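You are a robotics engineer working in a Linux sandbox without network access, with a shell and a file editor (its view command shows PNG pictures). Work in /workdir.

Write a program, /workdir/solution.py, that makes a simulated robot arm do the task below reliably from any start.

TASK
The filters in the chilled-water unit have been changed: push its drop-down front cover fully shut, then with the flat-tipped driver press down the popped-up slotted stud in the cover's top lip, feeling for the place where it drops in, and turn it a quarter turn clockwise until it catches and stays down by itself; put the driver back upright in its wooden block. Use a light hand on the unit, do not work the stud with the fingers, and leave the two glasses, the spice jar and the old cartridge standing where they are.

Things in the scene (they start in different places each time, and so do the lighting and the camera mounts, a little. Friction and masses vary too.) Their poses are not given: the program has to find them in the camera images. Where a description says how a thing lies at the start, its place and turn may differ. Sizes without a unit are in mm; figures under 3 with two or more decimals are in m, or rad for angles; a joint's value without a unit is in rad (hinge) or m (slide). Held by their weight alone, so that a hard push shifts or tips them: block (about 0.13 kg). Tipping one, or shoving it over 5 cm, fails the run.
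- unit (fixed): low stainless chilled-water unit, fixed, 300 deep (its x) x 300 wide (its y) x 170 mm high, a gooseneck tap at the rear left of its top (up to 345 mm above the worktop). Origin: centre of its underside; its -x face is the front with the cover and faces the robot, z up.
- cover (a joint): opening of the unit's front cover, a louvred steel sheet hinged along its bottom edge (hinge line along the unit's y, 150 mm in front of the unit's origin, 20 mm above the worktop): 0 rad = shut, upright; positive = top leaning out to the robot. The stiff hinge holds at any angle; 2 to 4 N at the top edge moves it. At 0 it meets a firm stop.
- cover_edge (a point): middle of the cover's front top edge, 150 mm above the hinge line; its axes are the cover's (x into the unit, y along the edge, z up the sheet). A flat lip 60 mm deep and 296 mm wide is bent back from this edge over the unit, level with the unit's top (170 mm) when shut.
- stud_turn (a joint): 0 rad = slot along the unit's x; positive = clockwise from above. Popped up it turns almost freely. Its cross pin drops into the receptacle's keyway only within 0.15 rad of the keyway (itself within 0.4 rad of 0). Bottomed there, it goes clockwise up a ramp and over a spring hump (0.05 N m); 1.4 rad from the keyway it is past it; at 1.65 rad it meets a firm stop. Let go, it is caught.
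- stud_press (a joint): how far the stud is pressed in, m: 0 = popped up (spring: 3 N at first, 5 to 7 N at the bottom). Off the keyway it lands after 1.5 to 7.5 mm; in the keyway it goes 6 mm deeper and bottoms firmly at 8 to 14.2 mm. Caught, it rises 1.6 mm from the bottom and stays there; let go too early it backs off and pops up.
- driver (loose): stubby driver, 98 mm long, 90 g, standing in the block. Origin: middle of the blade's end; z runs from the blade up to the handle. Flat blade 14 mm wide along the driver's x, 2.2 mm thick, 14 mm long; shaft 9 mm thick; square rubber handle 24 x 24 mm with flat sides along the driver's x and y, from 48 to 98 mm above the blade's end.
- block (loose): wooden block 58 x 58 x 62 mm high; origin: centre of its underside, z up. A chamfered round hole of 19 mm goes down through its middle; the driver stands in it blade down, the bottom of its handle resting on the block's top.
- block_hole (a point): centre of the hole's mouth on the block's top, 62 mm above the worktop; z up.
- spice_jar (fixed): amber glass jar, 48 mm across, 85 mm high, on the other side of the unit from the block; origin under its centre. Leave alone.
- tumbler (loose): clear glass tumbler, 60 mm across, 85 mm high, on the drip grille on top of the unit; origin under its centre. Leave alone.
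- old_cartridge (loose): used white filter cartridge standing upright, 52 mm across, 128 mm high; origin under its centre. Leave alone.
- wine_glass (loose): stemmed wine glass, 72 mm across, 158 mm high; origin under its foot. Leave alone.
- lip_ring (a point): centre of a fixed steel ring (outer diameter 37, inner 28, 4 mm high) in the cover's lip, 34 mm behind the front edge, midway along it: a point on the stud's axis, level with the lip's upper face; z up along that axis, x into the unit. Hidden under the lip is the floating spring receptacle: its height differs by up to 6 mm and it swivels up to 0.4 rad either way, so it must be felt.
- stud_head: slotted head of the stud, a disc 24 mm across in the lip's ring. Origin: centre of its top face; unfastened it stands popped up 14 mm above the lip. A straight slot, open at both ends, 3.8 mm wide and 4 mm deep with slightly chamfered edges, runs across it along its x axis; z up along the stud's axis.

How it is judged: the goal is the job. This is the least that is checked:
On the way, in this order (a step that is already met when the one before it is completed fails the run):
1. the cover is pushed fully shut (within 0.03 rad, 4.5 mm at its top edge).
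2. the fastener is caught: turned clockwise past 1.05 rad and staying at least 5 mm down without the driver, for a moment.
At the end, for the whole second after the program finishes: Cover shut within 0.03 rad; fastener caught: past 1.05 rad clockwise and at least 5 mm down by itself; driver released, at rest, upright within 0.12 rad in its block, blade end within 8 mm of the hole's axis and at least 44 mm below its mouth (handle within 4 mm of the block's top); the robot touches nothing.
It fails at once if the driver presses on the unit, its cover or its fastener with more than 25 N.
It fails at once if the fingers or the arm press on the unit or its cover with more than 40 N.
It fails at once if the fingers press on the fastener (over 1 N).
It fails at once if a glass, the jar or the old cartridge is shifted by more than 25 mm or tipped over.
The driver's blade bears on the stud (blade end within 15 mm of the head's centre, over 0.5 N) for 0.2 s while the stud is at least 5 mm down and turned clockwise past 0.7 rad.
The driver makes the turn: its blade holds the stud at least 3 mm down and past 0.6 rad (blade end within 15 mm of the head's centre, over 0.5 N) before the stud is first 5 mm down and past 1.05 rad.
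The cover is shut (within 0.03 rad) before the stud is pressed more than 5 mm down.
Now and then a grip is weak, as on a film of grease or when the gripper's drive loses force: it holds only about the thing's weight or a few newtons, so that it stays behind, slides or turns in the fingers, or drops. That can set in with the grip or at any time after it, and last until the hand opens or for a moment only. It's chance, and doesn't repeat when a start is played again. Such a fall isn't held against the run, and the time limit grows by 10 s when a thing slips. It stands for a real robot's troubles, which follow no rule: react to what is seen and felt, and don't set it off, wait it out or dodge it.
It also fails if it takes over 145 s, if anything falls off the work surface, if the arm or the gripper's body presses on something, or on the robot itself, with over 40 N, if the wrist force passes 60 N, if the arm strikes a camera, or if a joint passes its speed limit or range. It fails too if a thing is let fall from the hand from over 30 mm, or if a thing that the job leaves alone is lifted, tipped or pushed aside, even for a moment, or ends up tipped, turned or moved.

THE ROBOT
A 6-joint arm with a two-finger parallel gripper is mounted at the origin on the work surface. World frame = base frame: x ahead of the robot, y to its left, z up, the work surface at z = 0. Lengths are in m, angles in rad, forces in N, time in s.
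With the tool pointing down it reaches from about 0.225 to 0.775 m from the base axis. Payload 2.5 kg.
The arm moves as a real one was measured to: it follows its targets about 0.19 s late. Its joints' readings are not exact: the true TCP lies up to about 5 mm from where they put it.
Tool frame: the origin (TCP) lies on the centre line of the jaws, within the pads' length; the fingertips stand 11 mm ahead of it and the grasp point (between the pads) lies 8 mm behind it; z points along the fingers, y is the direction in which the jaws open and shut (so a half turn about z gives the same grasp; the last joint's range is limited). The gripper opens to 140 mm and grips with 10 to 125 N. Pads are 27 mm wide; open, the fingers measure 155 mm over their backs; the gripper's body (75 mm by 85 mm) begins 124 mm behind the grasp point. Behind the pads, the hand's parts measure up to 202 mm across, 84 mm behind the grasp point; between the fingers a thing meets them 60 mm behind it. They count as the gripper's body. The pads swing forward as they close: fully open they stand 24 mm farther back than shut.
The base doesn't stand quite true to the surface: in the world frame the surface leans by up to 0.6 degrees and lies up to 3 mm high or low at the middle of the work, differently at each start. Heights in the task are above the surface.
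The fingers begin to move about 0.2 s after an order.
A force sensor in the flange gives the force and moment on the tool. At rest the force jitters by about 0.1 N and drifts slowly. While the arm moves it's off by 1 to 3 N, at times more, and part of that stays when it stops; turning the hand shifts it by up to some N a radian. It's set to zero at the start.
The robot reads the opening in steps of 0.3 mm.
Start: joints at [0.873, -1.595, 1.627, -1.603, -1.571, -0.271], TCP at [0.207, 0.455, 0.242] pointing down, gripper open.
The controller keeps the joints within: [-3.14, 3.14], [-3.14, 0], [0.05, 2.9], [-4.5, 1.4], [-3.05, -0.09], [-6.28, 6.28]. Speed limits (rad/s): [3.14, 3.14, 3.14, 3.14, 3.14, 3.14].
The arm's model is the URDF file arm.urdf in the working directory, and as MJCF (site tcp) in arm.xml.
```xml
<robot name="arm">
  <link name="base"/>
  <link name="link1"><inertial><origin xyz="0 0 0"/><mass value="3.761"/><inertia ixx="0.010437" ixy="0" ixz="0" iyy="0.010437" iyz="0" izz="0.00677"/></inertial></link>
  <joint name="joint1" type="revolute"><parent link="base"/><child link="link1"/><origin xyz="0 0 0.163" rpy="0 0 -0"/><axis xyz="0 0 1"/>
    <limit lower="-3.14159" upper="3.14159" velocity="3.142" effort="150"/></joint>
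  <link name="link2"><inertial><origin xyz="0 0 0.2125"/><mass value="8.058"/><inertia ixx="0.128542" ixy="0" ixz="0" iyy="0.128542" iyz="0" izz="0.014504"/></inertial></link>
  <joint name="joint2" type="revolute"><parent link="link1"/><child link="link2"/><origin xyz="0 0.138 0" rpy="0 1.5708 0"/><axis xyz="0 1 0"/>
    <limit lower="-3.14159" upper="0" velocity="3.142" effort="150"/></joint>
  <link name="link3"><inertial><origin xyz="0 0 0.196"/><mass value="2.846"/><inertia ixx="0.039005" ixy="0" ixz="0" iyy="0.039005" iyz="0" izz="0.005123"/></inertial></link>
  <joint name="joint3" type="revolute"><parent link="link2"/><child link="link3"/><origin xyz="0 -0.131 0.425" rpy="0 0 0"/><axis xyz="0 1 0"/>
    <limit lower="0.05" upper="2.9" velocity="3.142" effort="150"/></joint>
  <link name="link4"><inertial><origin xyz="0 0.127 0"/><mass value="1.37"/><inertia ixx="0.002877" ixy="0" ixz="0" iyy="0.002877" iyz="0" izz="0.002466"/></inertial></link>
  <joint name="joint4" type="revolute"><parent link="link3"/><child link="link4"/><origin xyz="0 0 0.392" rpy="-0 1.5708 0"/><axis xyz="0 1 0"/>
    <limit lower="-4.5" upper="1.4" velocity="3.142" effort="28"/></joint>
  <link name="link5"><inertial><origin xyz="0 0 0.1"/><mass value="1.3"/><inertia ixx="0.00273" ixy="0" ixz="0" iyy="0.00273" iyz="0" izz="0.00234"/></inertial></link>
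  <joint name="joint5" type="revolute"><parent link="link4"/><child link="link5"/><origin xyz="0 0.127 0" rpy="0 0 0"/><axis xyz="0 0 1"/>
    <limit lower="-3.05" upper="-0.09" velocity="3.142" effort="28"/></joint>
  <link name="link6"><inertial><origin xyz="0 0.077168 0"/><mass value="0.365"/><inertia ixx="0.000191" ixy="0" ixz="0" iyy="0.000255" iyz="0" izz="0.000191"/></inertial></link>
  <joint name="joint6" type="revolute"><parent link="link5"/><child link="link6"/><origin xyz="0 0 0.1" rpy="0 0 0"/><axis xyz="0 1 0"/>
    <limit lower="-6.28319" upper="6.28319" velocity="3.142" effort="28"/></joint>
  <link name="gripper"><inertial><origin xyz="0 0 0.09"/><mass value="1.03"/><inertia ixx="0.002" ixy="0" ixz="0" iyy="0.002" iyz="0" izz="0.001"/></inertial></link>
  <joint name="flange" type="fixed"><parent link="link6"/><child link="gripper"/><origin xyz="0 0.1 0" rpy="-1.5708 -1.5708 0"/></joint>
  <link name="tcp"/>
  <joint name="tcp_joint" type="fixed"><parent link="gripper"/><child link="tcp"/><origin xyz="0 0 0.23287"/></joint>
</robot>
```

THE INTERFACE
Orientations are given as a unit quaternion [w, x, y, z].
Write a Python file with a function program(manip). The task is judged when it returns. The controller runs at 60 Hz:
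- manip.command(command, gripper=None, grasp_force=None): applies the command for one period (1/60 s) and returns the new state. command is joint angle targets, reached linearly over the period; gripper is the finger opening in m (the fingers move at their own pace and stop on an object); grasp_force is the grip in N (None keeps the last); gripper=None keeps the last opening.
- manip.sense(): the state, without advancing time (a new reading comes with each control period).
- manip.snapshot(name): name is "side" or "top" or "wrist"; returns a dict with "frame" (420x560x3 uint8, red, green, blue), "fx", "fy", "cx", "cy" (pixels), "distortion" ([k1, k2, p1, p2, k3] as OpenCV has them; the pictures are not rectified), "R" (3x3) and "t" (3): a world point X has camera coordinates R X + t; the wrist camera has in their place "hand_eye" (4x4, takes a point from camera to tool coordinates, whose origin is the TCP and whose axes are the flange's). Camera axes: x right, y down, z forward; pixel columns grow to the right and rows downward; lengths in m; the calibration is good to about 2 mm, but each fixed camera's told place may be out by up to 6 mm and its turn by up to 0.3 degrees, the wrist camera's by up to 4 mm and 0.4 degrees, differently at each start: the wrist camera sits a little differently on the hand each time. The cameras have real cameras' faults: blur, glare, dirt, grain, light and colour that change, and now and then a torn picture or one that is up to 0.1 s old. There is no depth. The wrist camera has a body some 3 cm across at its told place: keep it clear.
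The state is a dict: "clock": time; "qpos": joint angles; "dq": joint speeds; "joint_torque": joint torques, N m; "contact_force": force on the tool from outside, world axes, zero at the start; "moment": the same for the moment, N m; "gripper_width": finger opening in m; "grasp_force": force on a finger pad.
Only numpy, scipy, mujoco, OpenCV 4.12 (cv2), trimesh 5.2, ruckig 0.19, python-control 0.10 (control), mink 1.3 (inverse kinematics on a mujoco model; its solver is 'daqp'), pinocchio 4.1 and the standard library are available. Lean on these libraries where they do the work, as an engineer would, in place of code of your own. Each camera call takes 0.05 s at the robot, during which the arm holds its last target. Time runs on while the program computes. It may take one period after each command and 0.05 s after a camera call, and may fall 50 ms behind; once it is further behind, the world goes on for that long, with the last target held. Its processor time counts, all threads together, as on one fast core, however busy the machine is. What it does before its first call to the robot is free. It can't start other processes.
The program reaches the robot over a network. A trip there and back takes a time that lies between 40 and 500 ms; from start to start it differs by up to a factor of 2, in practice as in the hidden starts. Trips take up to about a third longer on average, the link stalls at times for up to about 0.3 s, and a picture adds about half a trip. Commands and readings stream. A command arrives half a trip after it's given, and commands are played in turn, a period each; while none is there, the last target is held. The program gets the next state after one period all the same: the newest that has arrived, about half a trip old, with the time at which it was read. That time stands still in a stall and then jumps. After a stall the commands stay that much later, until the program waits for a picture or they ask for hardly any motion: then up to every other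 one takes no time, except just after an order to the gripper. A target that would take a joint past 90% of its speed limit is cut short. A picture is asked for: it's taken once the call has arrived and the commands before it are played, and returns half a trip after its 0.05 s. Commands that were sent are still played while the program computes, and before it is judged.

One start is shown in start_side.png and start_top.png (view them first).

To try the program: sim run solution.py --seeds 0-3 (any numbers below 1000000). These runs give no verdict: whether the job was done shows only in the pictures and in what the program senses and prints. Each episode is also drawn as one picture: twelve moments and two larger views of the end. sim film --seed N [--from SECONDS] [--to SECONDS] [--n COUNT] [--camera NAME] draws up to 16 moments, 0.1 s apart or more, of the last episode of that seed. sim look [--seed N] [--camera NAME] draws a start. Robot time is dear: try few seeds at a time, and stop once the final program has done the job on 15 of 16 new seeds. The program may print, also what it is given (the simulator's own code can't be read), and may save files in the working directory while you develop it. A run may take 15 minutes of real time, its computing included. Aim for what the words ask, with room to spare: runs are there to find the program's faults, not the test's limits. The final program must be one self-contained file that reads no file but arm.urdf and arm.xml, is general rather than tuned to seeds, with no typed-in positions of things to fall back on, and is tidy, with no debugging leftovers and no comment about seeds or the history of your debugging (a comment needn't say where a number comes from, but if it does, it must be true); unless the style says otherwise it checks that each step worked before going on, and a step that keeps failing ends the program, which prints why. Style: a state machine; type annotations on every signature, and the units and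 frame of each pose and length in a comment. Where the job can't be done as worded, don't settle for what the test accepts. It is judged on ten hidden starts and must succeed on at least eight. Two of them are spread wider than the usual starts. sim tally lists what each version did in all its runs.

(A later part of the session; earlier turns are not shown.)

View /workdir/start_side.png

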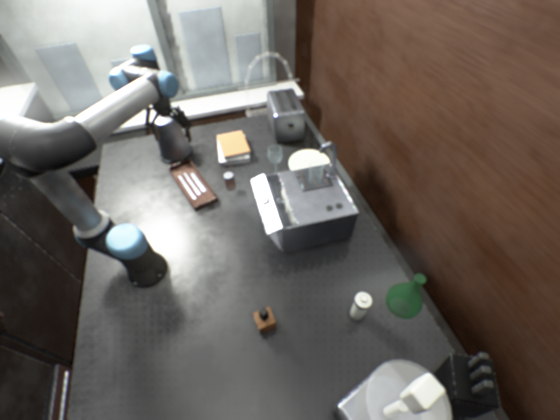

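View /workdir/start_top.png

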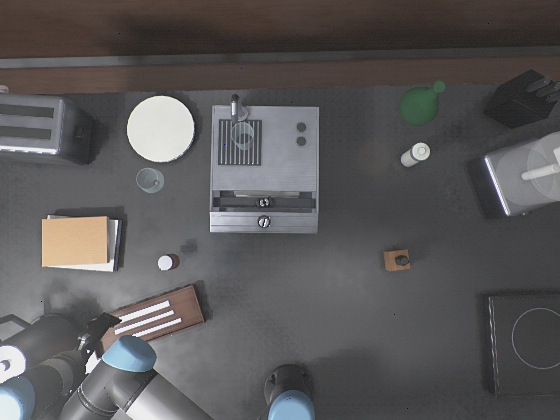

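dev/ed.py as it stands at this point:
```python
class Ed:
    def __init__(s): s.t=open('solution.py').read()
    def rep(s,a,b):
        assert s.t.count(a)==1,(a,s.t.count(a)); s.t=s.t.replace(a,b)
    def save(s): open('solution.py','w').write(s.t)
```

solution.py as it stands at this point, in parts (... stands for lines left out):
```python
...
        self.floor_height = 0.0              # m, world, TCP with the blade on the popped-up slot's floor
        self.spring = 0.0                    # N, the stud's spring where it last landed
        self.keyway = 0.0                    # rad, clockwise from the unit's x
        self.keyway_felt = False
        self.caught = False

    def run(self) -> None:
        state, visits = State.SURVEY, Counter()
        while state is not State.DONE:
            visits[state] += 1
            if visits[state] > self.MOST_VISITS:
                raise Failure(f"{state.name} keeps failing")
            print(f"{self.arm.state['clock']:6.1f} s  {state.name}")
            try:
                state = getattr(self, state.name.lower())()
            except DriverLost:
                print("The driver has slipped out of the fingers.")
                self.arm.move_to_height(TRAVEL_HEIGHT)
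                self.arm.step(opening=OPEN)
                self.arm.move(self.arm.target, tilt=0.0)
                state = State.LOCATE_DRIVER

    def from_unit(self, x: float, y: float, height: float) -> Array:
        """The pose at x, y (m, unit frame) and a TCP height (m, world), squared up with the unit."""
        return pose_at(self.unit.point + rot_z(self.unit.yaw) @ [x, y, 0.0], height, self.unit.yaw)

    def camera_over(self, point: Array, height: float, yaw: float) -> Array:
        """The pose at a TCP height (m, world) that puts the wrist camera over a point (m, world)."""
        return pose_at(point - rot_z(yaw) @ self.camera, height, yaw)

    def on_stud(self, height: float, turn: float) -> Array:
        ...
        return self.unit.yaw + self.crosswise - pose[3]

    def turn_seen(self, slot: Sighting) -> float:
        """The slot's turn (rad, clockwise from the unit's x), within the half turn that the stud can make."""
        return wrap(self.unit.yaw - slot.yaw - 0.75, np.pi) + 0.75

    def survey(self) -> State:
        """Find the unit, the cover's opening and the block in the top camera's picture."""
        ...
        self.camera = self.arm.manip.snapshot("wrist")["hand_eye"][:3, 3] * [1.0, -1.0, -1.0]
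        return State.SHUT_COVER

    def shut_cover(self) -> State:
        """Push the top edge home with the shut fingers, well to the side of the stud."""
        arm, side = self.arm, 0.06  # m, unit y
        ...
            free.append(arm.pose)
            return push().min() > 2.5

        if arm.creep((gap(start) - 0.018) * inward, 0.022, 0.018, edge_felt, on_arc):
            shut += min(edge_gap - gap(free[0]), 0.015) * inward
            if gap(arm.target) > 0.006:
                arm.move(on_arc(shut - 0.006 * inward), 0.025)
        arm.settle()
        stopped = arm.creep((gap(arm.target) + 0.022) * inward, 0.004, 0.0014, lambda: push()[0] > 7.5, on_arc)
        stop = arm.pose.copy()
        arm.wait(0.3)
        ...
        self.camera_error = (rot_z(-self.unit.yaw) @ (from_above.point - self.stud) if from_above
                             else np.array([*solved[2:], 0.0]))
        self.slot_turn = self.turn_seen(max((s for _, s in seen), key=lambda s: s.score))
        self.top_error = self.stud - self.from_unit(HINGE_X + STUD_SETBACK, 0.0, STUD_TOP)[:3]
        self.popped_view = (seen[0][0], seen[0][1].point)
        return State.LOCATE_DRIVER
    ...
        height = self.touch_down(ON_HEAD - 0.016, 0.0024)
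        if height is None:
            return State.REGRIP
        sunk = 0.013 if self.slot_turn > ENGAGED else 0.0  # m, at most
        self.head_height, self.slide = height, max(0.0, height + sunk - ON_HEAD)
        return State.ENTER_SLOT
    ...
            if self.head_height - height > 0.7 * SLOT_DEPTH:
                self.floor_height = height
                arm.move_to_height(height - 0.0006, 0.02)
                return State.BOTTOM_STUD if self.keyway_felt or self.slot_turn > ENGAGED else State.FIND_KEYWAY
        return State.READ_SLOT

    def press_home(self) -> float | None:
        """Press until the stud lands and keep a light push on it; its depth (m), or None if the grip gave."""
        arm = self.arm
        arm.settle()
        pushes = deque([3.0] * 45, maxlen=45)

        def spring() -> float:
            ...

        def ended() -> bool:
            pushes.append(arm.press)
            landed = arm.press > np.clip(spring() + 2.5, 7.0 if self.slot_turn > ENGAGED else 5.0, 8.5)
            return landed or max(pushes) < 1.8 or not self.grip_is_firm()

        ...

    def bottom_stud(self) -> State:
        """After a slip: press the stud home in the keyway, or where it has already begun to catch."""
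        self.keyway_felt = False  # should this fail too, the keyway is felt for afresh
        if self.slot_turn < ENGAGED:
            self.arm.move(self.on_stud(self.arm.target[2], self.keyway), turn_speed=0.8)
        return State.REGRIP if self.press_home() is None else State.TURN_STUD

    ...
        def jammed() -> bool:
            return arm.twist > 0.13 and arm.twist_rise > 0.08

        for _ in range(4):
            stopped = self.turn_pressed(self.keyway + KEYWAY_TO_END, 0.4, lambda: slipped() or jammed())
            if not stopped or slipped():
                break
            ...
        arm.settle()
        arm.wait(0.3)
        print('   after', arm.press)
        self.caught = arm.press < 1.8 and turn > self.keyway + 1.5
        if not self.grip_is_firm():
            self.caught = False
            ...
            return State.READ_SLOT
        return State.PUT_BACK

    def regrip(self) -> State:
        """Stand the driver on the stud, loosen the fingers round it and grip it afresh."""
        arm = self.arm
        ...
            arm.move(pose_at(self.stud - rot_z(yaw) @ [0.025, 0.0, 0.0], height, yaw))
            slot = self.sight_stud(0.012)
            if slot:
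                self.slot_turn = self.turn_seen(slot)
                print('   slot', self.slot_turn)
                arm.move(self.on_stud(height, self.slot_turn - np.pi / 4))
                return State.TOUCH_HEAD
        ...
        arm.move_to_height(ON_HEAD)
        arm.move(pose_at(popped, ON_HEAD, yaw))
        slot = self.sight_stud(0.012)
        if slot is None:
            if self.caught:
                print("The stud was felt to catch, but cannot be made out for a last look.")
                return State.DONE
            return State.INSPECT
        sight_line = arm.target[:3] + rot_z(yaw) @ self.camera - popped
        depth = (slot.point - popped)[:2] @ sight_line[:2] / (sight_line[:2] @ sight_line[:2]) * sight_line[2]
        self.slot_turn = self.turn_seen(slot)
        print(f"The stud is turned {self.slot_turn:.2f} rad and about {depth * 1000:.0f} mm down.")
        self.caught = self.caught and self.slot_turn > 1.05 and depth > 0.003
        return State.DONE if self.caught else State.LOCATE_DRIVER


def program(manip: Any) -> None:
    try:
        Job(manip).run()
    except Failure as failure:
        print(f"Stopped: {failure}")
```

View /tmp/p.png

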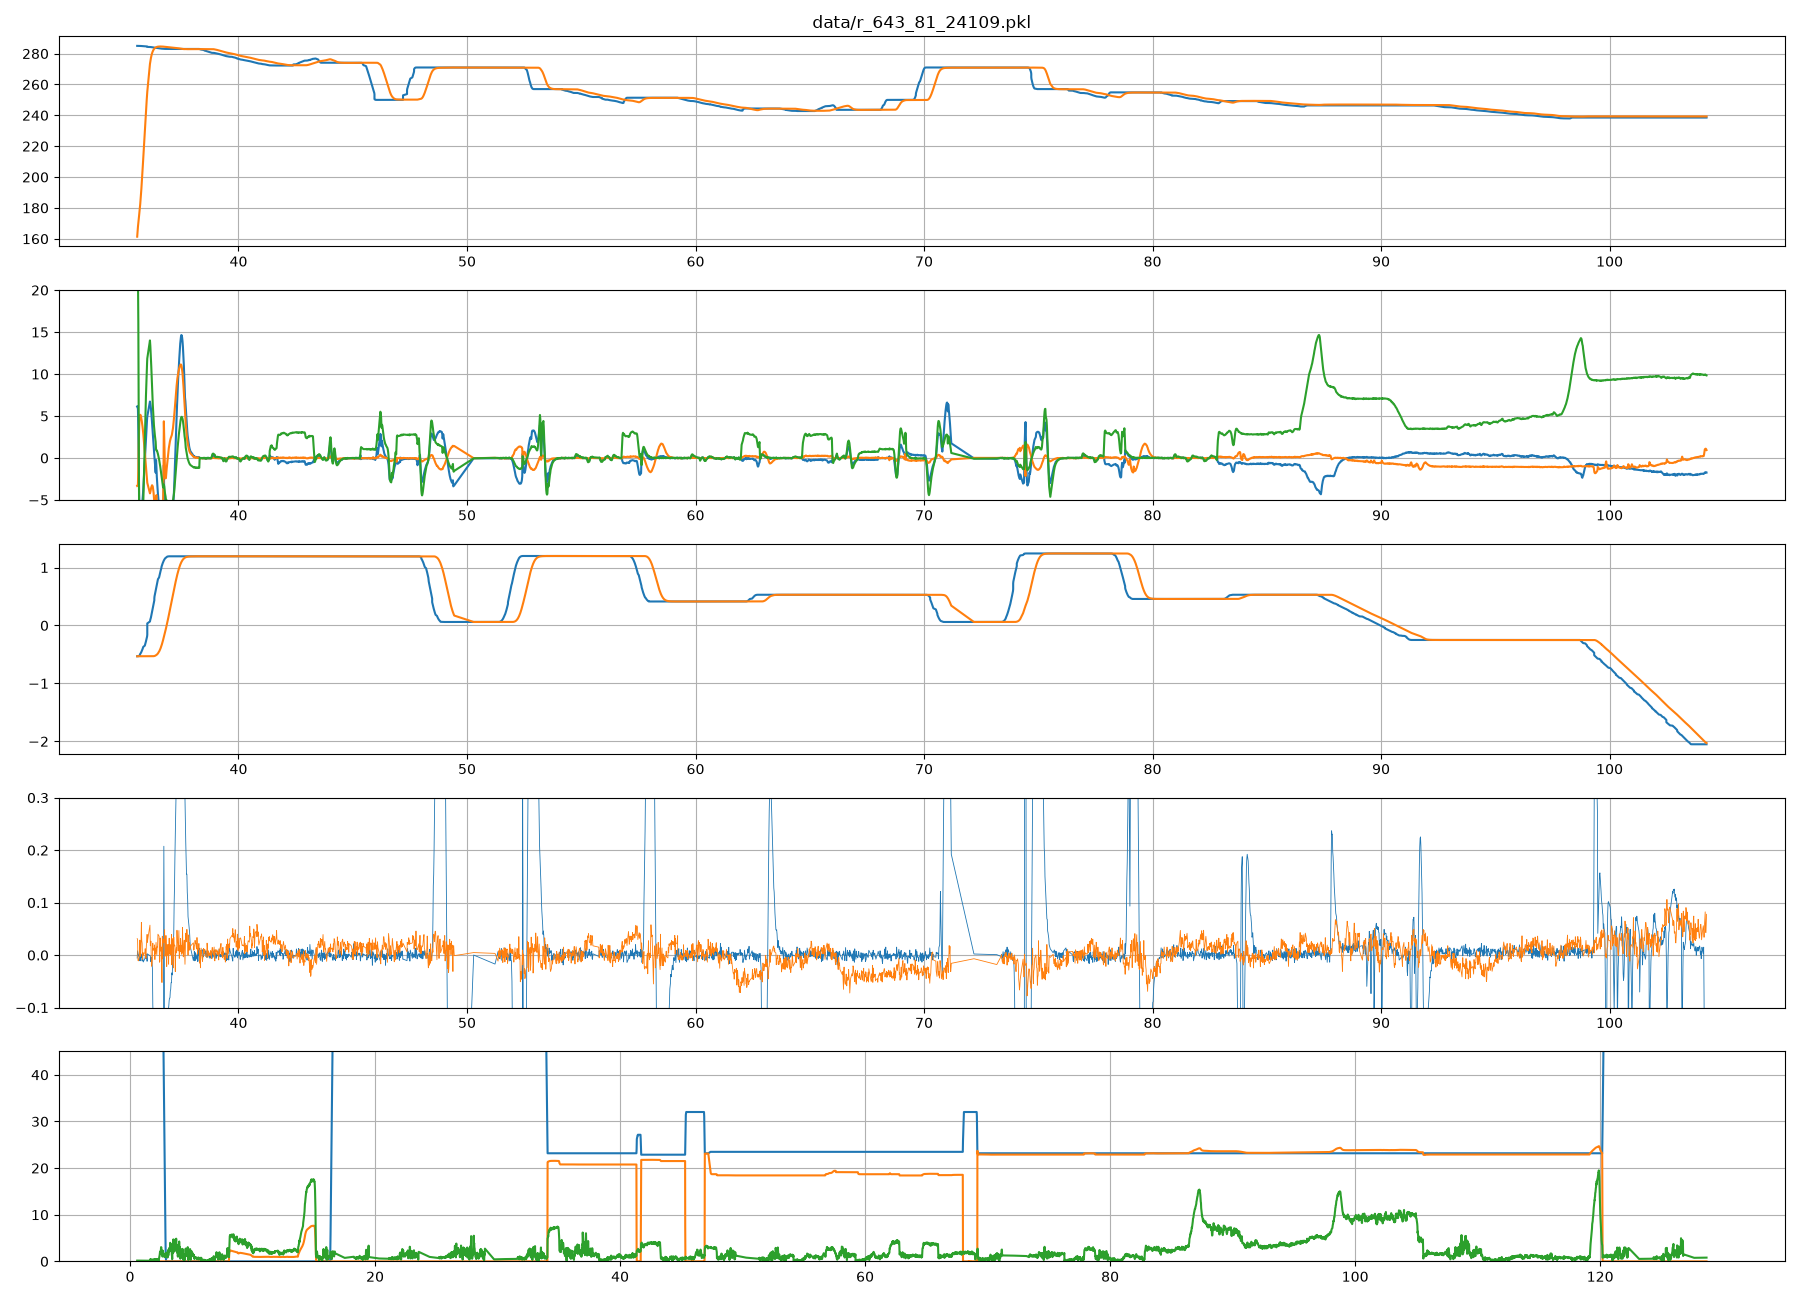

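```bash
cd /workdir; cat > dev/edit10.py <<'E'
from ed import Ed
import re
e=Ed()
e.t=re.sub(r" *print\('   .*\n","",e.t)
e.rep('''        self.keyway_felt = False
        self.caught''','''        self.keyway_felt = False
        self.slot_seen = False               # since the driver last fell, which may have turned the stud
        self.turn_begun = False
        self.caught''')
a=e.t.index('    def run(self'); b=e.t.index('    def from_unit')
e.t=e.t[:a]+'''    def run(self) -> None:
        state, visits = State.SURVEY, Counter()
        while state is not State.DONE:
            visits[state] += 1
            if visits[state] > self.MOST_VISITS:
                raise Failure(f"{state.name} keeps failing")
            print(f"{self.arm.state['clock']:6.1f} s  {state.name}")
            try:
                state = getattr(self, state.name.lower())()
            except DriverLost:
                print("The fingers have lost the driver.")
                self.slot_seen = False
                self.arm.move_to_height(TRAVEL_HEIGHT)
                self.arm.step(opening=OPEN)
                self.arm.move(self.arm.target, tilt=0.0)
                state = State.LOCATE_DRIVER

    @property
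    def engaged(self) -> bool:
        """Whether an interrupted turn has left the stud held down by its pin."""
        return self.turn_begun and self.slot_turn > ENGAGED

'''+e.t[b:]
e.rep('''        """The slot's turn (rad, clockwise from the unit's x), within the half turn that the stud can make."""
        return wrap(self.unit.yaw - slot.yaw - 0.75, np.pi) + 0.75
''','''        """The slot's turn (rad, clockwise from the unit's x); of two a half turn apart, the likelier."""
        middle = 0.8 if self.turn_begun else 0.0
        return wrap(self.unit.yaw - slot.yaw - middle, np.pi) + middle
''')
e.rep('''        self.top_error = self.stud -''','''        self.slot_seen = True
        self.top_error = self.stud -''')
e.rep('''                self.slot_turn = self.turn_seen(slot)
''','''                self.slot_turn, self.slot_seen = self.turn_seen(slot), True
''')
e.rep('sunk = 0.013 if self.slot_turn > ENGAGED else','sunk = 0.013 if self.engaged else')
e.rep('''self.keyway_felt or self.slot_turn > ENGAGED else State.FIND_KEYWAY
''','''self.keyway_felt or self.engaged else State.FIND_KEYWAY
            if crosswise and not self.slot_seen:
                break
''')
e.rep('if self.slot_turn < ENGAGED:','if not self.engaged:')
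e.rep('7.0 if self.slot_turn > ENGAGED else 5.0','5.0')
e.rep('deque([3.0] * 45','deque([float(np.clip(arm.press, 3.0, 6.0))] * 45')
e.rep('''        for _ in range(4):
            stopped''','''        self.turn_begun = True
        for _ in range(4):
            stopped''')
a=e.t.index('        self.caught = arm.press < 1.8'); b=e.t.index('    def regrip')
e.t=e.t[:a]+'''        push = float(arm.load(10)[0, 2])
        if 0.25 < push < 2.2 or not self.grip_is_firm():  # the stud bears the driver's weight, not the fingers
            return State.REGRIP
        self.caught = push < 2.2 and turn > self.keyway + 1.5
        self.keyway_felt = self.caught
        return State.PUT_BACK if self.caught else State.READ_SLOT

'''+e.t[b:]
e.rep('''        if arm.creep((gap(start) - 0.018) * inward, 0.022, 0.018, edge_felt, on_arc):
            shut += min(edge_gap - gap(free[0]), 0.015) * inward
''','''        felt = arm.creep((gap(start) - 0.018) * inward, 0.022, 0.018, edge_felt, on_arc)
        if felt and edge_gap - gap(free[0]) < 0.016:
            shut += (edge_gap - gap(free[0])) * inward
''')
e.rep('0.004, 0.0014, lambda: push()[0] > 7.5','0.004, 0.0013, lambda: push()[0] > 6.8')
a=e.t.index('        if slot is None:\n'); b=e.t.index('def program')
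e.t=e.t[:a]+'''        if slot is None:
            raise Failure("the stud cannot be made out to check it")
        sight_line = arm.target[:3] + rot_z(yaw) @ self.camera - popped
        depth = (slot.point - popped)[:2] @ sight_line[:2] / (sight_line[:2] @ sight_line[:2]) * sight_line[2]
        self.slot_turn, self.slot_seen = self.turn_seen(slot), True
        print(f"The stud is turned {self.slot_turn:.2f} rad and about {depth * 1000:.0f} mm down.")
        if not self.caught:
            return State.LOCATE_DRIVER
        if self.slot_turn < 1.05 or depth < 0.003:
            raise Failure("the stud was felt to catch, but does not look caught")
        return State.DONE


def program(manip: Any) -> None:
    job = Job(manip)
    try:
        job.run()
        print("Done.")
    except Failure as failure:
        print(f"Stopped: {failure}.")
        job.arm.move_to_height(TRAVEL_HEIGHT)
'''
e.save()
E
python dev/edit10.py; python - <<'E'
import pickle,glob,os,sys,numpy as np
sys.path.insert(0,'dev')
o=[]
for f in sorted(glob.glob('data/r_*'),key=os.path.getmtime):
    log,shots,info=pickle.load(open(f,'rb'));A=np.array([l[1] for l in log if l[0]=='shut_cover']);y=info['unit']['yaw']
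    s=A[:,1:3]@[np.cos(y),np.sin(y)];i=s.argmax();v=np.diff(s[:i])*60;k=np.where(v>.0045)[0][-1];o.append(round((s[i]-s[k])*1e3,1))
print([float(x) for x in o])
E
awk 'length>120' solution.py; sed -n '1,75p' solution.py; sed -n '/^class State/,$p' solution.py
```

```text
[6.9, 6.3, 7.1, 5.7, 6.4, 5.2, 5.3, 5.0, 4.0, 5.3, 4.7, 6.5, 6.5, 4.8, 6.4, 4.2, 6.4, 4.1, 6.4, 6.4, 6.3, 6.2, 5.0, 5.0]
                    and np.linalg.norm((self.pose - self.target) * scale) < 2e-4 + 1.2e-4 * np.linalg.norm(self.load()[0, :3]))
"""Shut the chilled-water unit's cover, lock its quarter-turn stud with the driver, put the driver back.

Units: m, rad, N, N m, s. Frames:
  world  the robot's base frame, as its joint readings give it;
  unit   origin under the unit's centre, x into the unit, z up;
  tool   origin at the TCP, z along the fingers, y the way the jaws open.
A "pose" is [x, y, z, yaw]: the TCP in the world, pointing down, its x axis at yaw about world z.
Clockwise from above is falling yaw.
"""
from __future__ import annotations

import enum
from collections import Counter, deque
from dataclasses import dataclass
from typing import Any, Callable, Sequence

import cv2
import mink
import mujoco
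import numpy as np
import ruckig
from scipy import ndimage, optimize

Array = np.ndarray
cv2.setNumThreads(1)

DT = 1 / 60           # s, control period
LAST_LOOK_BY = 132.0  # s; the closing checks take some 9 s of the 145 s allowed

# The things. Lengths in m, heights (_TOP, _HEIGHT) above the worktop.
UNIT_TOP = 0.170
HINGE_X, HINGE_HEIGHT = -0.150, 0.020  # unit frame
COVER_LENGTH = 0.150                   # hinge to top edge
STUD_SETBACK = 0.034                   # top edge to the stud's axis
STUD_TOP = 0.184                       # popped up, cover shut
SLOT_DEPTH = 0.004
GRILLE = (0.047, 0.069)                # unit frame; the tumbler stands near this, its middle
BLOCK_TOP = 0.062
HANDLE_TOP = 0.112                     # driver in its block
SHANK = 0.048                          # blade's end to the handle
HANDLE_WIDTH = 0.024

# The hand. Lengths in m, heights of the TCP in the world, forces in N.
FINGERTIP = 0.011                      # tool z
PAD_HALF_WIDTH = 0.0135                # tool x
OPEN = 0.055                           # finger opening round the handle
GRIP_FORCE = 20.0
GRASP_HEIGHT = 0.085
BLADE_REACH = GRASP_HEIGHT - BLOCK_TOP + SHANK  # TCP to the blade's end, tool z
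ON_HEAD = STUD_TOP + BLADE_REACH       # blade resting on the popped-up head
MOST_SLIDE = 0.026                     # how far the driver may slide down and still be held
TRAVEL_HEIGHT = ON_HEAD + MOST_SLIDE + 0.004

# The blade's turn, in rad clockwise from the unit's x axis.
SWEEP_START, SWEEP_END = -0.47, 0.50   # every place of the keyway, with the blade's play in the slot
DROP_TO_KEYWAY = 0.20                  # the push falls off this far before the keyway's middle
ENGAGED = 0.65                         # a stud left turned beyond this is held down by its pin
KEYWAY_TO_END = 1.80                   # 1.65 to the stop, and the blade's play


class Failure(Exception):
    """A step cannot be done; the program ends with this message."""


class DriverLost(Exception):
    """The fingers have closed on nothing while they should hold the driver."""


def wrap(angle: float, period: float = 2 * np.pi) -> float:
    """The angle (rad) brought within half a period of zero."""
    return (angle + period / 2) % period - period / 2


def rot_z(yaw: float) -> Array:
    c, s = np.cos(yaw), np.sin(yaw)
class State(enum.Enum):
    SURVEY = enum.auto()
    SHUT_COVER = enum.auto()
    LOCATE_STUD = enum.auto()
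    LOCATE_DRIVER = enum.auto()
    TAKE_DRIVER = enum.auto()
    TOUCH_HEAD = enum.auto()
    ENTER_SLOT = enum.auto()
    FIND_KEYWAY = enum.auto()
    BOTTOM_STUD = enum.auto()
    TURN_STUD = enum.auto()
    CHECK_CAUGHT = enum.auto()
    PUT_BACK = enum.auto()
    INSPECT = enum.auto()
    REGRIP = enum.auto()
    READ_SLOT = enum.auto()
    FETCH_FALLEN = enum.auto()
    STAND_UP = enum.auto()
    DONE = enum.auto()


class Job:
    """The state machine: each state is the method of its name, which returns the next state."""

    MOST_VISITS = 6

    def __init__(self, manip: Any) -> None:
        self.arm = Arm(manip)
        self.unit = Sighting(0.0, np.zeros(3), 0.0)  # middle of the unit's top
        self.opening = 0.0                   # rad, the cover's
        self.block_places: list[Array] = []  # m, world
        self.top_error = np.zeros(3)         # m, world, to add to what the top camera sees
        self.home = self.arm.target.copy()   # the start pose, out of the top camera's way
        self.tidy_tops: list[View] = []      # top pictures from before the driver was taken
        self.camera = np.zeros(3)            # m, the wrist camera from the TCP at yaw 0, world axes
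        self.camera_error = np.zeros(3)      # m, of a point seen straight below it at yaw 0, world axes
        self.stud = np.zeros(3)              # m, world, centre of the popped-up head
        self.popped_view: tuple[float, Array] = (0.0, np.zeros(3))  # a tool yaw and where the head showed
        self.slot_turn = 0.0                 # rad, clockwise from the unit's x
        self.hole = np.zeros(3)              # m, world, mouth of the block's hole
        self.handle = np.zeros(3)            # m, world, top of the handle in the block
        self.grasp_yaw = 0.0                 # rad, world
        self.crosswise = 0.0                 # rad, tool yaw less blade yaw: 0 or a quarter turn
        self.slide = 0.0                     # m, how much lower the driver may hang than it was gripped
        self.blade_offset = np.zeros(3)      # m, the blade from the TCP at yaw 0, world axes
        self.head_height = 0.0               # m, world, TCP with the blade on the popped-up head
        self.floor_height = 0.0              # m, world, TCP with the blade on the popped-up slot's floor
        self.spring = 0.0                    # N, the stud's spring where it last landed
        self.keyway = 0.0                    # rad, clockwise from the unit's x
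        self.keyway_felt = False
        self.slot_seen = False               # since the driver last fell, which may have turned the stud
        self.turn_begun = False
        self.caught = False

    def run(self) -> None:
        state, visits = State.SURVEY, Counter()
        while state is not State.DONE:
            visits[state] += 1
            if visits[state] > self.MOST_VISITS:
                raise Failure(f"{state.name} keeps failing")
            print(f"{self.arm.state['clock']:6.1f} s  {state.name}")
            try:
                state = getattr(self, state.name.lower())()
            except DriverLost:
                print("The fingers have lost the driver.")
                self.slot_seen = False
                self.arm.move_to_height(TRAVEL_HEIGHT)
                self.arm.step(opening=OPEN)
                self.arm.move(self.arm.target, tilt=0.0)
                state = State.LOCATE_DRIVER

    @property
    def engaged(self) -> bool:
        """Whether an interrupted turn has left the stud held down by its pin."""
        return self.turn_begun and self.slot_turn > ENGAGED

    def from_unit(self, x: float, y: float, height: float) -> Array:
        """The pose at x, y (m, unit frame) and a TCP height (m, world), squared up with the unit."""
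        return pose_at(self.unit.point + rot_z(self.unit.yaw) @ [x, y, 0.0], height, self.unit.yaw)

    def camera_over(self, point: Array, height: float, yaw: float) -> Array:
        """The pose at a TCP height (m, world) that puts the wrist camera over a point (m, world)."""
        return pose_at(point - rot_z(yaw) @ self.camera, height, yaw)

    def on_stud(self, height: float, turn: float) -> Array:
        """The pose at a TCP height (m, world) with the blade on the stud's axis at a turn (rad)."""
        yaw = self.unit.yaw + self.crosswise - turn
        return pose_at(self.stud - rot_z(yaw) @ self.blade_offset, height, yaw)

    def turn_of(self, pose: Array) -> float:
        """The blade's turn (rad, clockwise from the unit's x) in a pose."""
        return self.unit.yaw + self.crosswise - pose[3]

    def turn_seen(self, slot: Sighting) -> float:
        """The slot's turn (rad, clockwise from the unit's x); of two a half turn apart, the likelier."""
        middle = 0.8 if self.turn_begun else 0.0
        return wrap(self.unit.yaw - slot.yaw - middle, np.pi) + middle

    def survey(self) -> State:
        """Find the unit, the cover's opening and the block in the top camera's picture."""
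        top = self.arm.look("top")
        self.unit = find_unit(top)
        if self.unit.score < 0.5:
            return State.SURVEY
        self.tidy_tops = self.tidy_tops or [top]
        self.opening = find_opening(top, self.unit)
        self.block_places = find_blocks(top, self.unit)
        self.camera = self.arm.manip.snapshot("wrist")["hand_eye"][:3, 3] * [1.0, -1.0, -1.0]
        return State.SHUT_COVER

    def shut_cover(self) -> State:
        """Push the top edge home with the shut fingers, well to the side of the stud."""
        arm, side = self.arm, 0.06  # m, unit y
        inward = np.array([np.cos(self.unit.yaw), np.sin(self.unit.yaw), 0.0, 0.0])
        shut = self.from_unit(HINGE_X - PAD_HALF_WIDTH, side, 0.0)
        edge_gap = COVER_LENGTH * np.sin(self.opening)

        def gap(pose: Array) -> float:
            """How far (m) a pose is short of where the cover is thought to be shut."""
            return float((shut - pose) @ inward)

        def on_arc(pose: Array) -> Array:
            """The pose at the height that keeps the fingertips 20 mm under the top edge."""
            edge = HINGE_HEIGHT + np.sqrt(COVER_LENGTH ** 2 - np.clip(gap(pose), 0.0, edge_gap) ** 2)
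            return pose_at(pose, edge - 0.020 + FINGERTIP, pose[3])

        def push() -> Array:
            """Both estimates of the push (N)."""
            return -arm.load()[:, :3] @ inward[:3]

        start = on_arc(shut - (edge_gap + 0.026) * inward)
        arm.step(opening=0.0, force=GRIP_FORCE)
        arm.move_to_height(TRAVEL_HEIGHT)
        arm.move(pose_at(start, 0.25, start[3]))
        arm.move(start)
        arm.tare()

        # Where the edge is first felt tells where the stop is, better than the top camera does.
        free: deque[Array] = deque([arm.pose], maxlen=4)

        def edge_felt() -> bool:
            free.append(arm.pose)
            return push().min() > 2.5

        felt = arm.creep((gap(start) - 0.018) * inward, 0.022, 0.018, edge_felt, on_arc)
        if felt and edge_gap - gap(free[0]) < 0.016:
            shut += (edge_gap - gap(free[0])) * inward
            if gap(arm.target) > 0.006:
                arm.move(on_arc(shut - 0.006 * inward), 0.025)
        arm.settle()
        stopped = arm.creep((gap(arm.target) + 0.022) * inward, 0.004, 0.0013, lambda: push()[0] > 6.8, on_arc)
        stop = arm.pose.copy()
        arm.wait(0.3)
        arm.move(arm.target - 0.02 * inward, 0.08)
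        if not stopped:
            arm.move_to_height(TRAVEL_HEIGHT)
            return State.SURVEY
        self.stud = (stop + (PAD_HALF_WIDTH + STUD_SETBACK) * inward)[:3] - rot_z(self.unit.yaw) @ [0.0, side, 0.0]
        self.stud[2] = STUD_TOP
        arm.move_to_height(STUD_TOP + 0.04)
        arm.step(opening=OPEN)
        return State.LOCATE_STUD

    def sight_stud(self, reach: float) -> Sighting | None:
        """The stud's head and slot, within reach (m) of where it is thought to be."""
        return self.arm.sight(lambda view: fit_shape(view, view.brightness(), STUD, self.stud, reach), 0.65)

    def locate_stud(self) -> State:
        """Look at the stud with the hand turned several ways about it.

        The camera's mounting error turns with the hand and the stud does not, which tells them apart.
        """
        arm, height = self.arm, ON_HEAD
        arm.move(self.camera_over(self.stud, height, self.unit.yaw))
        from_above = self.sight_stud(0.025)
        seen: list[tuple[float, Sighting]] = []
        for turn in (0.0, np.pi, np.pi / 2, -np.pi / 2, -np.pi / 4, 3 * np.pi / 4):
            yaw = self.unit.yaw + turn
            arm.move(pose_at(from_above.point if from_above else self.stud, height, yaw), turn_speed=2.4)
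            sighting = self.sight_stud(0.025)
            if sighting:
                seen.append((yaw, sighting))
            if len(seen) >= 2 and max(abs(wrap(yaw - other)) for other, _ in seen) > 1.5:
                break
        else:
            raise Failure("the stud cannot be made out in the wrist camera")
        turns = np.vstack([np.hstack([np.eye(2), rot_z(yaw)[:2, :2]]) for yaw, _ in seen])
        solved = np.linalg.lstsq(turns, np.concatenate([s.point[:2] for _, s in seen]), rcond=None)[0]
        self.stud = np.array([*solved[:2], STUD_TOP])
        self.camera_error = (rot_z(-self.unit.yaw) @ (from_above.point - self.stud) if from_above
                             else np.array([*solved[2:], 0.0]))
        self.slot_turn = self.turn_seen(max((s for _, s in seen), key=lambda s: s.score))
        self.slot_seen = True
        self.top_error = self.stud - self.from_unit(HINGE_X + STUD_SETBACK, 0.0, STUD_TOP)[:3]
        self.popped_view = (seen[0][0], seen[0][1].point)
        return State.LOCATE_DRIVER

    def sight_block(self, guess: Array) -> tuple[Sighting, Sighting | None] | None:
        """The block's top near guess (m, world) and the handle on it, if any, seen from straight above."""
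        arm = self.arm
        handles: list[Sighting] = []

        def find(view: View) -> Sighting:
            block = fit_on_wood(view, BLOCK, guess, 0.03)
            middle = block.point + [0.0, 0.0, HANDLE_TOP - BLOCK_TOP]
            handle = fit_on_wood(view, HANDLE, middle, 0.004)
            if handle.score > 0.75 or handle.score > max(fit_on_wood(view, HOLE, middle, 0.004).score - 0.1, 0.5):
                handles.append(handle)
            return block

        for yaw in (0.0, -np.sign(guess[1]) * 1.0):
            view_pose = self.camera_over(guess, 0.165, yaw)
            if np.linalg.norm(view_pose[:2] - arm.target[:2]) > 0.12:
                arm.move_to_height(max(arm.target[2], 0.25))
                arm.move(pose_at(view_pose, 0.25, yaw), turn_speed=1.6)
            arm.move(view_pose)
            block = arm.sight(find, 0.66)
            if block:
                for sighting in (block, *handles):
                    sighting.point = sighting.point - rot_z(yaw) @ self.camera_error
                return block, max(handles, key=lambda s: s.score, default=None)
            handles.clear()
        return None

    def locate_driver(self) -> State:
        """Find the block, and see that the driver stands in it."""
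        known = self.hole.any()
        for place in [self.hole] if known else [place + self.top_error for place in self.block_places]:
            seen = self.sight_block(place)
            if seen is None:
                continue
            block, handle = seen
            if handle:
                self.hole = block.point
                self.handle = handle.point if handle.score > 0.85 else block.point
                blade_yaw = self.grasp_yaw - self.crosswise
< truncated lines 314-395 >
...ndle does not show which way the blade lies, so both ways are tried, and then to
        either side; mostly along tool x, where the fingers do not centre the driver.
        """
        arm, clear, quarter = self.arm, self.head_height + 0.001, np.pi / 2
        tries = [(0.0, 0.0, 0.0), (quarter, 0.0, 0.0), (quarter, 0.0015, 0.0), (quarter, -0.0015, 0.0),
                 (0.0, 0.0, 0.0012), (0.0, 0.0, -0.0012), (quarter, 0.003, 0.0), (quarter, -0.003, 0.0)]
        for crosswise, x, y in sorted(tries, key=lambda t: self.crosswise > 0 and t[0] == 0):
            self.crosswise, self.blade_offset = crosswise, np.array([x, y, 0.0])
            arm.move_to_height(clear, 0.03)
            arm.move(self.on_stud(clear, self.slot_turn))
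            height = self.touch_down(self.head_height - SLOT_DEPTH - 0.004, 0.002)
            if height is None:
                return State.REGRIP
            if self.head_height - height > 0.7 * SLOT_DEPTH:
                self.floor_height = height
                arm.move_to_height(height - 0.0006, 0.02)
                return State.BOTTOM_STUD if self.keyway_felt or self.engaged else State.FIND_KEYWAY
            if crosswise and not self.slot_seen:
                break
        return State.READ_SLOT

    def press_home(self) -> float | None:
        """Press until the stud lands and keep a light push on it; its depth (m), or None if the grip gave."""
        arm = self.arm
        arm.settle()
        pushes = deque([float(np.clip(arm.press, 3.0, 6.0))] * 45, maxlen=45)

        def spring() -> float:
            return float(np.percentile(pushes, 30))

        def ended() -> bool:
            pushes.append(arm.press)
            landed = arm.press > np.clip(spring() + 2.5, 5.0, 8.5)
            return landed or max(pushes) < 1.8 or not self.grip_is_firm()

        felt = arm.creep([0.0, 0.0, self.floor_height - 0.018 - arm.target[2], 0.0], 0.0025, 0.0014, ended)
        if not (felt and arm.press > 4.5 and self.grip_is_firm()):
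            return None
        self.spring, height = spring(), arm.pose[2]
        arm.move_to_height(height - arm.give(max(self.spring, arm.press - 3.0) + 6.0), 0.01)
        arm.wait(0.4)
        return self.floor_height - height

    def turn_pressed(self, turn: float, speed: float, until: Callable[[], bool]) -> bool:
        """Turn the blade clockwise to a turn (rad) at a speed (rad/s), giving way upward and sideways."""
        arm = self.arm

        def place(pose: Array) -> Array:
            self.stud[:2] += 6e-5 * DT * np.clip(arm.load()[0, :2], -6.0, 6.0)  # 0.06 mm/s a newton
            height = max(arm.target[2], arm.pose[2] - arm.give(11.0))
            return self.on_stud(height, self.turn_of(pose))

        angle = max(turn - self.turn_of(arm.target), 0.01)
        return arm.creep([0.0, 0.0, 0.0, -angle], speed, 0.75 * speed, until, place)

    def find_keyway(self) -> State:
        """Press the stud onto the receptacle and sweep it clockwise until the push falls off."""
        arm = self.arm
        arm.move(self.on_stud(arm.target[2], SWEEP_START), turn_speed=0.8)
        depth = self.press_home()
        if depth is None:
            return State.REGRIP
        # Deeper than any landing, it is in the keyway or on its lead-in, and a short sweep will do.
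        self.keyway = SWEEP_START + 0.21
        end = SWEEP_END if depth < 0.0075 else self.keyway + 0.1
        dropped = self.turn_pressed(end, 0.2, lambda: arm.press < self.spring + 1.8)
        if not dropped:
            return State.TURN_STUD if depth > 0.007 else State.READ_SLOT
        keyway = self.turn_of(arm.pose) + DROP_TO_KEYWAY
        arm.move(self.on_stud(arm.target[2], keyway), turn_speed=0.4)
        bottom = self.press_home()
        if bottom is None or bottom < 0.007:  # it was the grip that gave, not the stud
            return State.REGRIP
        if bottom > depth + 0.0005:
            self.keyway, self.keyway_felt = keyway, 0.0055 < bottom - depth < 0.009
        return State.TURN_STUD

    def bottom_stud(self) -> State:
        """After a slip: press the stud home in the keyway, or where it has already begun to catch."""
        self.keyway_felt = False  # should this fail too, the keyway is felt for afresh
        if not self.engaged:
            self.arm.move(self.on_stud(self.arm.target[2], self.keyway), turn_speed=0.8)
        return State.REGRIP if self.press_home() is None else State.TURN_STUD

    def turn_stud(self) -> State:
        """Turn the bottomed stud over its hump, up to its stop but not hard against it."""
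        arm = self.arm

        def slipped() -> bool:
            return arm.press < self.spring - 0.5 or not self.grip_is_firm()

        def jammed() -> bool:
            return arm.twist > 0.13 and arm.twist_rise > 0.08

        self.turn_begun = True
        for _ in range(4):
            stopped = self.turn_pressed(self.keyway + KEYWAY_TO_END, 0.4, lambda: slipped() or jammed())
            if not stopped or slipped():
                break
            arm.settle()
            arm.wait(0.2)
            if arm.twist > 0.13:  # not the hump, nor a jerk of the wrist
                break
        return State.REGRIP if slipped() else State.CHECK_CAUGHT

    def check_caught(self) -> State:
        """Draw the blade just out of the slot: a stud that is not caught comes up after it."""
        arm = self.arm
        bottom, turn = arm.pose[2], self.turn_of(arm.pose)
        arm.move(self.on_stud(bottom + 0.0005, turn - 0.08), 0.01)
        arm.move_to_height(bottom + SLOT_DEPTH + 0.004, 0.015)
        arm.settle()
        arm.wait(0.3)
        push = float(arm.load(10)[0, 2])
        if 0.25 < push < 2.2 or not self.grip_is_firm():  # the stud bears the driver's weight, not the fingers
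            return State.REGRIP
        self.caught = push < 2.2 and turn > self.keyway + 1.5
        self.keyway_felt = self.caught
        return State.PUT_BACK if self.caught else State.READ_SLOT

    def regrip(self) -> State:
        """Stand the driver on the stud, loosen the fingers round it and grip it afresh."""
        arm = self.arm
        if self.crosswise:  # it would topple out between the fingers' open sides: use the block
            return State.PUT_BACK
        arm.settle()
        if arm.press > 1.3 and arm.creep([0.0, 0.0, 0.02, 0.0], 0.006, 0.003, lambda: arm.press < 1.3):
            arm.move_to_height(arm.pose[2], 0.02)
            arm.settle()
        for _ in range(3):
            self.open_fingers(HANDLE_WIDTH + 0.008)
            arm.move_to_height(ON_HEAD - 0.005, 0.05)
            if self.close_fingers() or arm.width < 0.8 * HANDLE_WIDTH:
                break
        arm.holding = True
        arm.check_hold()
        self.head_height = arm.target[2] + SLOT_DEPTH + 0.001
        return State.READ_SLOT

    def read_slot(self) -> State:
        """With the driver in hand, see how the slot lies now."""
        arm, height = self.arm, self.head_height + 0.016
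        arm.move_to_height(height, 0.05)
        for turn in (0.0, np.pi / 2):
            yaw = self.unit.yaw - turn
            arm.move(pose_at(self.stud - rot_z(yaw) @ [0.025, 0.0, 0.0], height, yaw))
            slot = self.sight_stud(0.012)
            if slot:
                self.slot_turn, self.slot_seen = self.turn_seen(slot), True
                arm.move(self.on_stud(height, self.slot_turn - np.pi / 4))
                return State.TOUCH_HEAD
        raise Failure("the slot cannot be made out in the wrist camera")

    def lower_into_block(self, over_hole: Array, slack: float) -> None:
        """Feel the blade into the hole and the handle onto the block, and let go.

        over_hole is the pose at which the driver should be home; it may be so up to slack (m) higher.
        """
        arm, yaw = self.arm, over_hole[3]
        above = over_hole[2] + slack + SHANK + 0.005
        for sideways in (0.0, 0.005, -0.005, 0.010, -0.010):  # m, tool x: the way the driver can have swung
            arm.move(pose_at(over_hole[:3] + rot_z(yaw) @ [sideways, 0.0, 0.0], arm.target[2], yaw), 0.5)
            arm.move_to_height(above, 0.4)
            arm.tare()
            if not arm.creep([0.0, 0.0, -0.009 - slack, 0.0], 0.008, arm.give(32.0), lambda: arm.press > 3.0):
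                break
            arm.move_to_height(above, 0.05)
        else:
            raise Failure("the blade does not go into the block's hole")
        arm.move_to_height(over_hole[2] + slack + 0.003 + min(slack, 0.003), 0.06)
        arm.settle()
        self.set_down(over_hole[2] - 0.016, 18.0 + 1000 * slack)
        self.open_fingers(OPEN)
        arm.move_to_height(0.165)

    def set_down(self, lowest: float, force: float) -> None:
        """Lower until something bears, at most to a TCP height (m, world), with at most about a force (N)."""
        arm, lead = self.arm, self.arm.give(min(force, 28.0))
        if not arm.creep([0.0, 0.0, lowest - arm.target[2], 0.0], 2.5 * lead, lead, lambda: arm.press > 1.2):
            raise Failure("nothing was felt under the hand")
        arm.move_to_height(arm.pose[2], 0.02)

    def put_back(self) -> State:
        self.arm.move_to_height(TRAVEL_HEIGHT)
        self.lower_into_block(pose_at((self.hole + self.handle) / 2, GRASP_HEIGHT, self.grasp_yaw), self.slide)
        if self.caught and self.arm.state["clock"] > LAST_LOOK_BY:
            print("The stud was felt to catch and the driver to seat; no time is left for a last look.")
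            return State.DONE
        return State.LOCATE_DRIVER if self.caught else State.INSPECT

    def hand_fits(self, pose: Array, on_unit: bool) -> bool:
        """Whether the open hand at a pose, down at a fallen driver, is clear of the things around."""
        def jaw_line(half: float) -> Array:
            """Points (m, world) along the way the jaws open, half (m) to either side."""
            return pose[:2] + np.outer(np.linspace(-half, half, 15), rot_z(pose[3])[:2, 1])

        def distance(half: float, point: Array) -> float:
            return float(np.linalg.norm(jaw_line(half) - point[:2], axis=1).min())

        if on_unit:
            return distance(0.026, self.stud) > 0.034 and distance(0.06, self.from_unit(*GRILLE, 0.0)) > 0.07
        x, y = ((jaw_line(0.06) - (self.unit.point + self.top_error)[:2]) @ rot_z(self.unit.yaw)[:2, :2]).T
        return (square_distance(x, y, 0.150, 0.0).min() > 0.025 and distance(0.035, self.hole) > 0.055
                and 0.28 < np.linalg.norm(pose[:2]) < 0.75)

    def grip_lying(self) -> None:
        """Close on the lying handle, afresh if the grip is weak."""
        for _ in range(3):
            if self.close_fingers():
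                self.arm.holding = True
                return
            if self.arm.width < 0.8 * HANDLE_WIDTH:
                raise DriverLost
            self.open_fingers(OPEN)
        raise Failure("no firm grip on the fallen driver")

    def fetch_fallen(self) -> State:
        """Pick up the fallen driver and lay it on the clear worktop before the unit, handle toward the block."""
        arm = self.arm
        arm.move_to_height(self.home[2])
        arm.move(self.home, 0.5)
        arm.wait(0.4)
        fallen = find_fallen(arm.look("top"), self.tidy_tops, self.unit, self.hole - self.top_error)
        if fallen.score < 0.42:
            return State.FETCH_FALLEN
        side = np.sign((rot_z(-self.unit.yaw) @ (self.hole - self.stud))[1])
        spot = self.from_unit(HINGE_X - 0.14, 0.0, 0.0) + [*self.top_error, side * np.pi / 2]
        # The TCP's height (m, world) leaves the fingertips 7 mm above what the driver lies on.
        grasp = pose_at(fallen.point + self.top_error, fallen.point[2] - HANDLE_WIDTH / 2 + FINGERTIP + 0.007,
                        spot[3] + wrap(fallen.yaw + np.pi - spot[3]))
        if not self.hand_fits(grasp, fallen.point[2] > UNIT_TOP):
            raise Failure("the driver has fallen where the hand cannot safely reach it")
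        arm.move(pose_at(grasp, TRAVEL_HEIGHT, grasp[3]), 0.5)
        arm.move_to_height(grasp[2] + 0.023)
        arm.tare()
        if arm.creep([0.0, 0.0, -0.011, 0.0], 0.008, arm.give(24.0), lambda: arm.press > 3.0):
            return State.FETCH_FALLEN  # a finger has come down on the handle
        arm.move_to_height(grasp[2], 0.05)
        self.grip_lying()
        clear = max(grasp[2] + 0.06, 0.11)  # m, world
        arm.move_to_height(clear)
        arm.move(pose_at(spot, clear, spot[3]), turn_speed=2.2)
        arm.move_to_height(FINGERTIP + 0.014)
        arm.wait(0.1)
        arm.check_hold()
        self.open_fingers(OPEN)
        return State.STAND_UP

    def stand_up(self) -> State:
        """Grip the lying driver with the hand tilted one way; tilted as far the other way, it is upright."""
        arm, yaw = self.arm, self.arm.target[3]
        corner = (FINGERTIP + PAD_HALF_WIDTH) / np.sqrt(2)  # m, the tilted pads' lowest corner below the TCP
        arm.move_to_height(0.04)
        arm.move(arm.target, tilt=np.pi / 4)
        arm.move_to_height(corner + 0.005)
        arm.tare()
        self.set_down(corner - 0.012, 28.0)
        arm.move_to_height(arm.target[2] + 0.005, 0.02)
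        self.grip_lying()
        off_axis = corner + 0.003 - HANDLE_WIDTH / 2  # m, TCP from the driver's axis; closed, the pads clear by 3 mm
        arm.move_to_height(0.09)
        yaw -= 0.25 * np.sign(yaw - self.unit.yaw)  # leans the hand away from the unit
        over_hole = pose_at(self.hole - rot_z(yaw) @ [off_axis, 0.0, 0.0], BLOCK_TOP + 0.022, yaw)
        arm.move(pose_at((arm.target + over_hole) / 2, 0.20, yaw), tilt=-np.pi / 4)
        self.lower_into_block(over_hole, 0.009)
        arm.move(arm.target, tilt=0.0)
        return State.LOCATE_DRIVER

    def inspect(self) -> State:
        """Look at the stud from where it was first seen: sunk in, it shows shifted toward the camera."""
        arm, (yaw, popped) = self.arm, self.popped_view
        arm.move_to_height(ON_HEAD)
        arm.move(pose_at(popped, ON_HEAD, yaw))
        slot = self.sight_stud(0.012)
        if slot is None:
            raise Failure("the stud cannot be made out to check it")
        sight_line = arm.target[:3] + rot_z(yaw) @ self.camera - popped
        depth = (slot.point - popped)[:2] @ sight_line[:2] / (sight_line[:2] @ sight_line[:2]) * sight_line[2]
        self.slot_turn, self.slot_seen = self.turn_seen(slot), True
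        print(f"The stud is turned {self.slot_turn:.2f} rad and about {depth * 1000:.0f} mm down.")
        if not self.caught:
            return State.LOCATE_DRIVER
        if self.slot_turn < 1.05 or depth < 0.003:
            raise Failure("the stud was felt to catch, but does not look caught")
        return State.DONE


def program(manip: Any) -> None:
    job = Job(manip)
    try:
        job.run()
        print("Done.")
    except Failure as failure:
        print(f"Stopped: {failure}.")
        job.arm.move_to_height(TRAVEL_HEIGHT)
```

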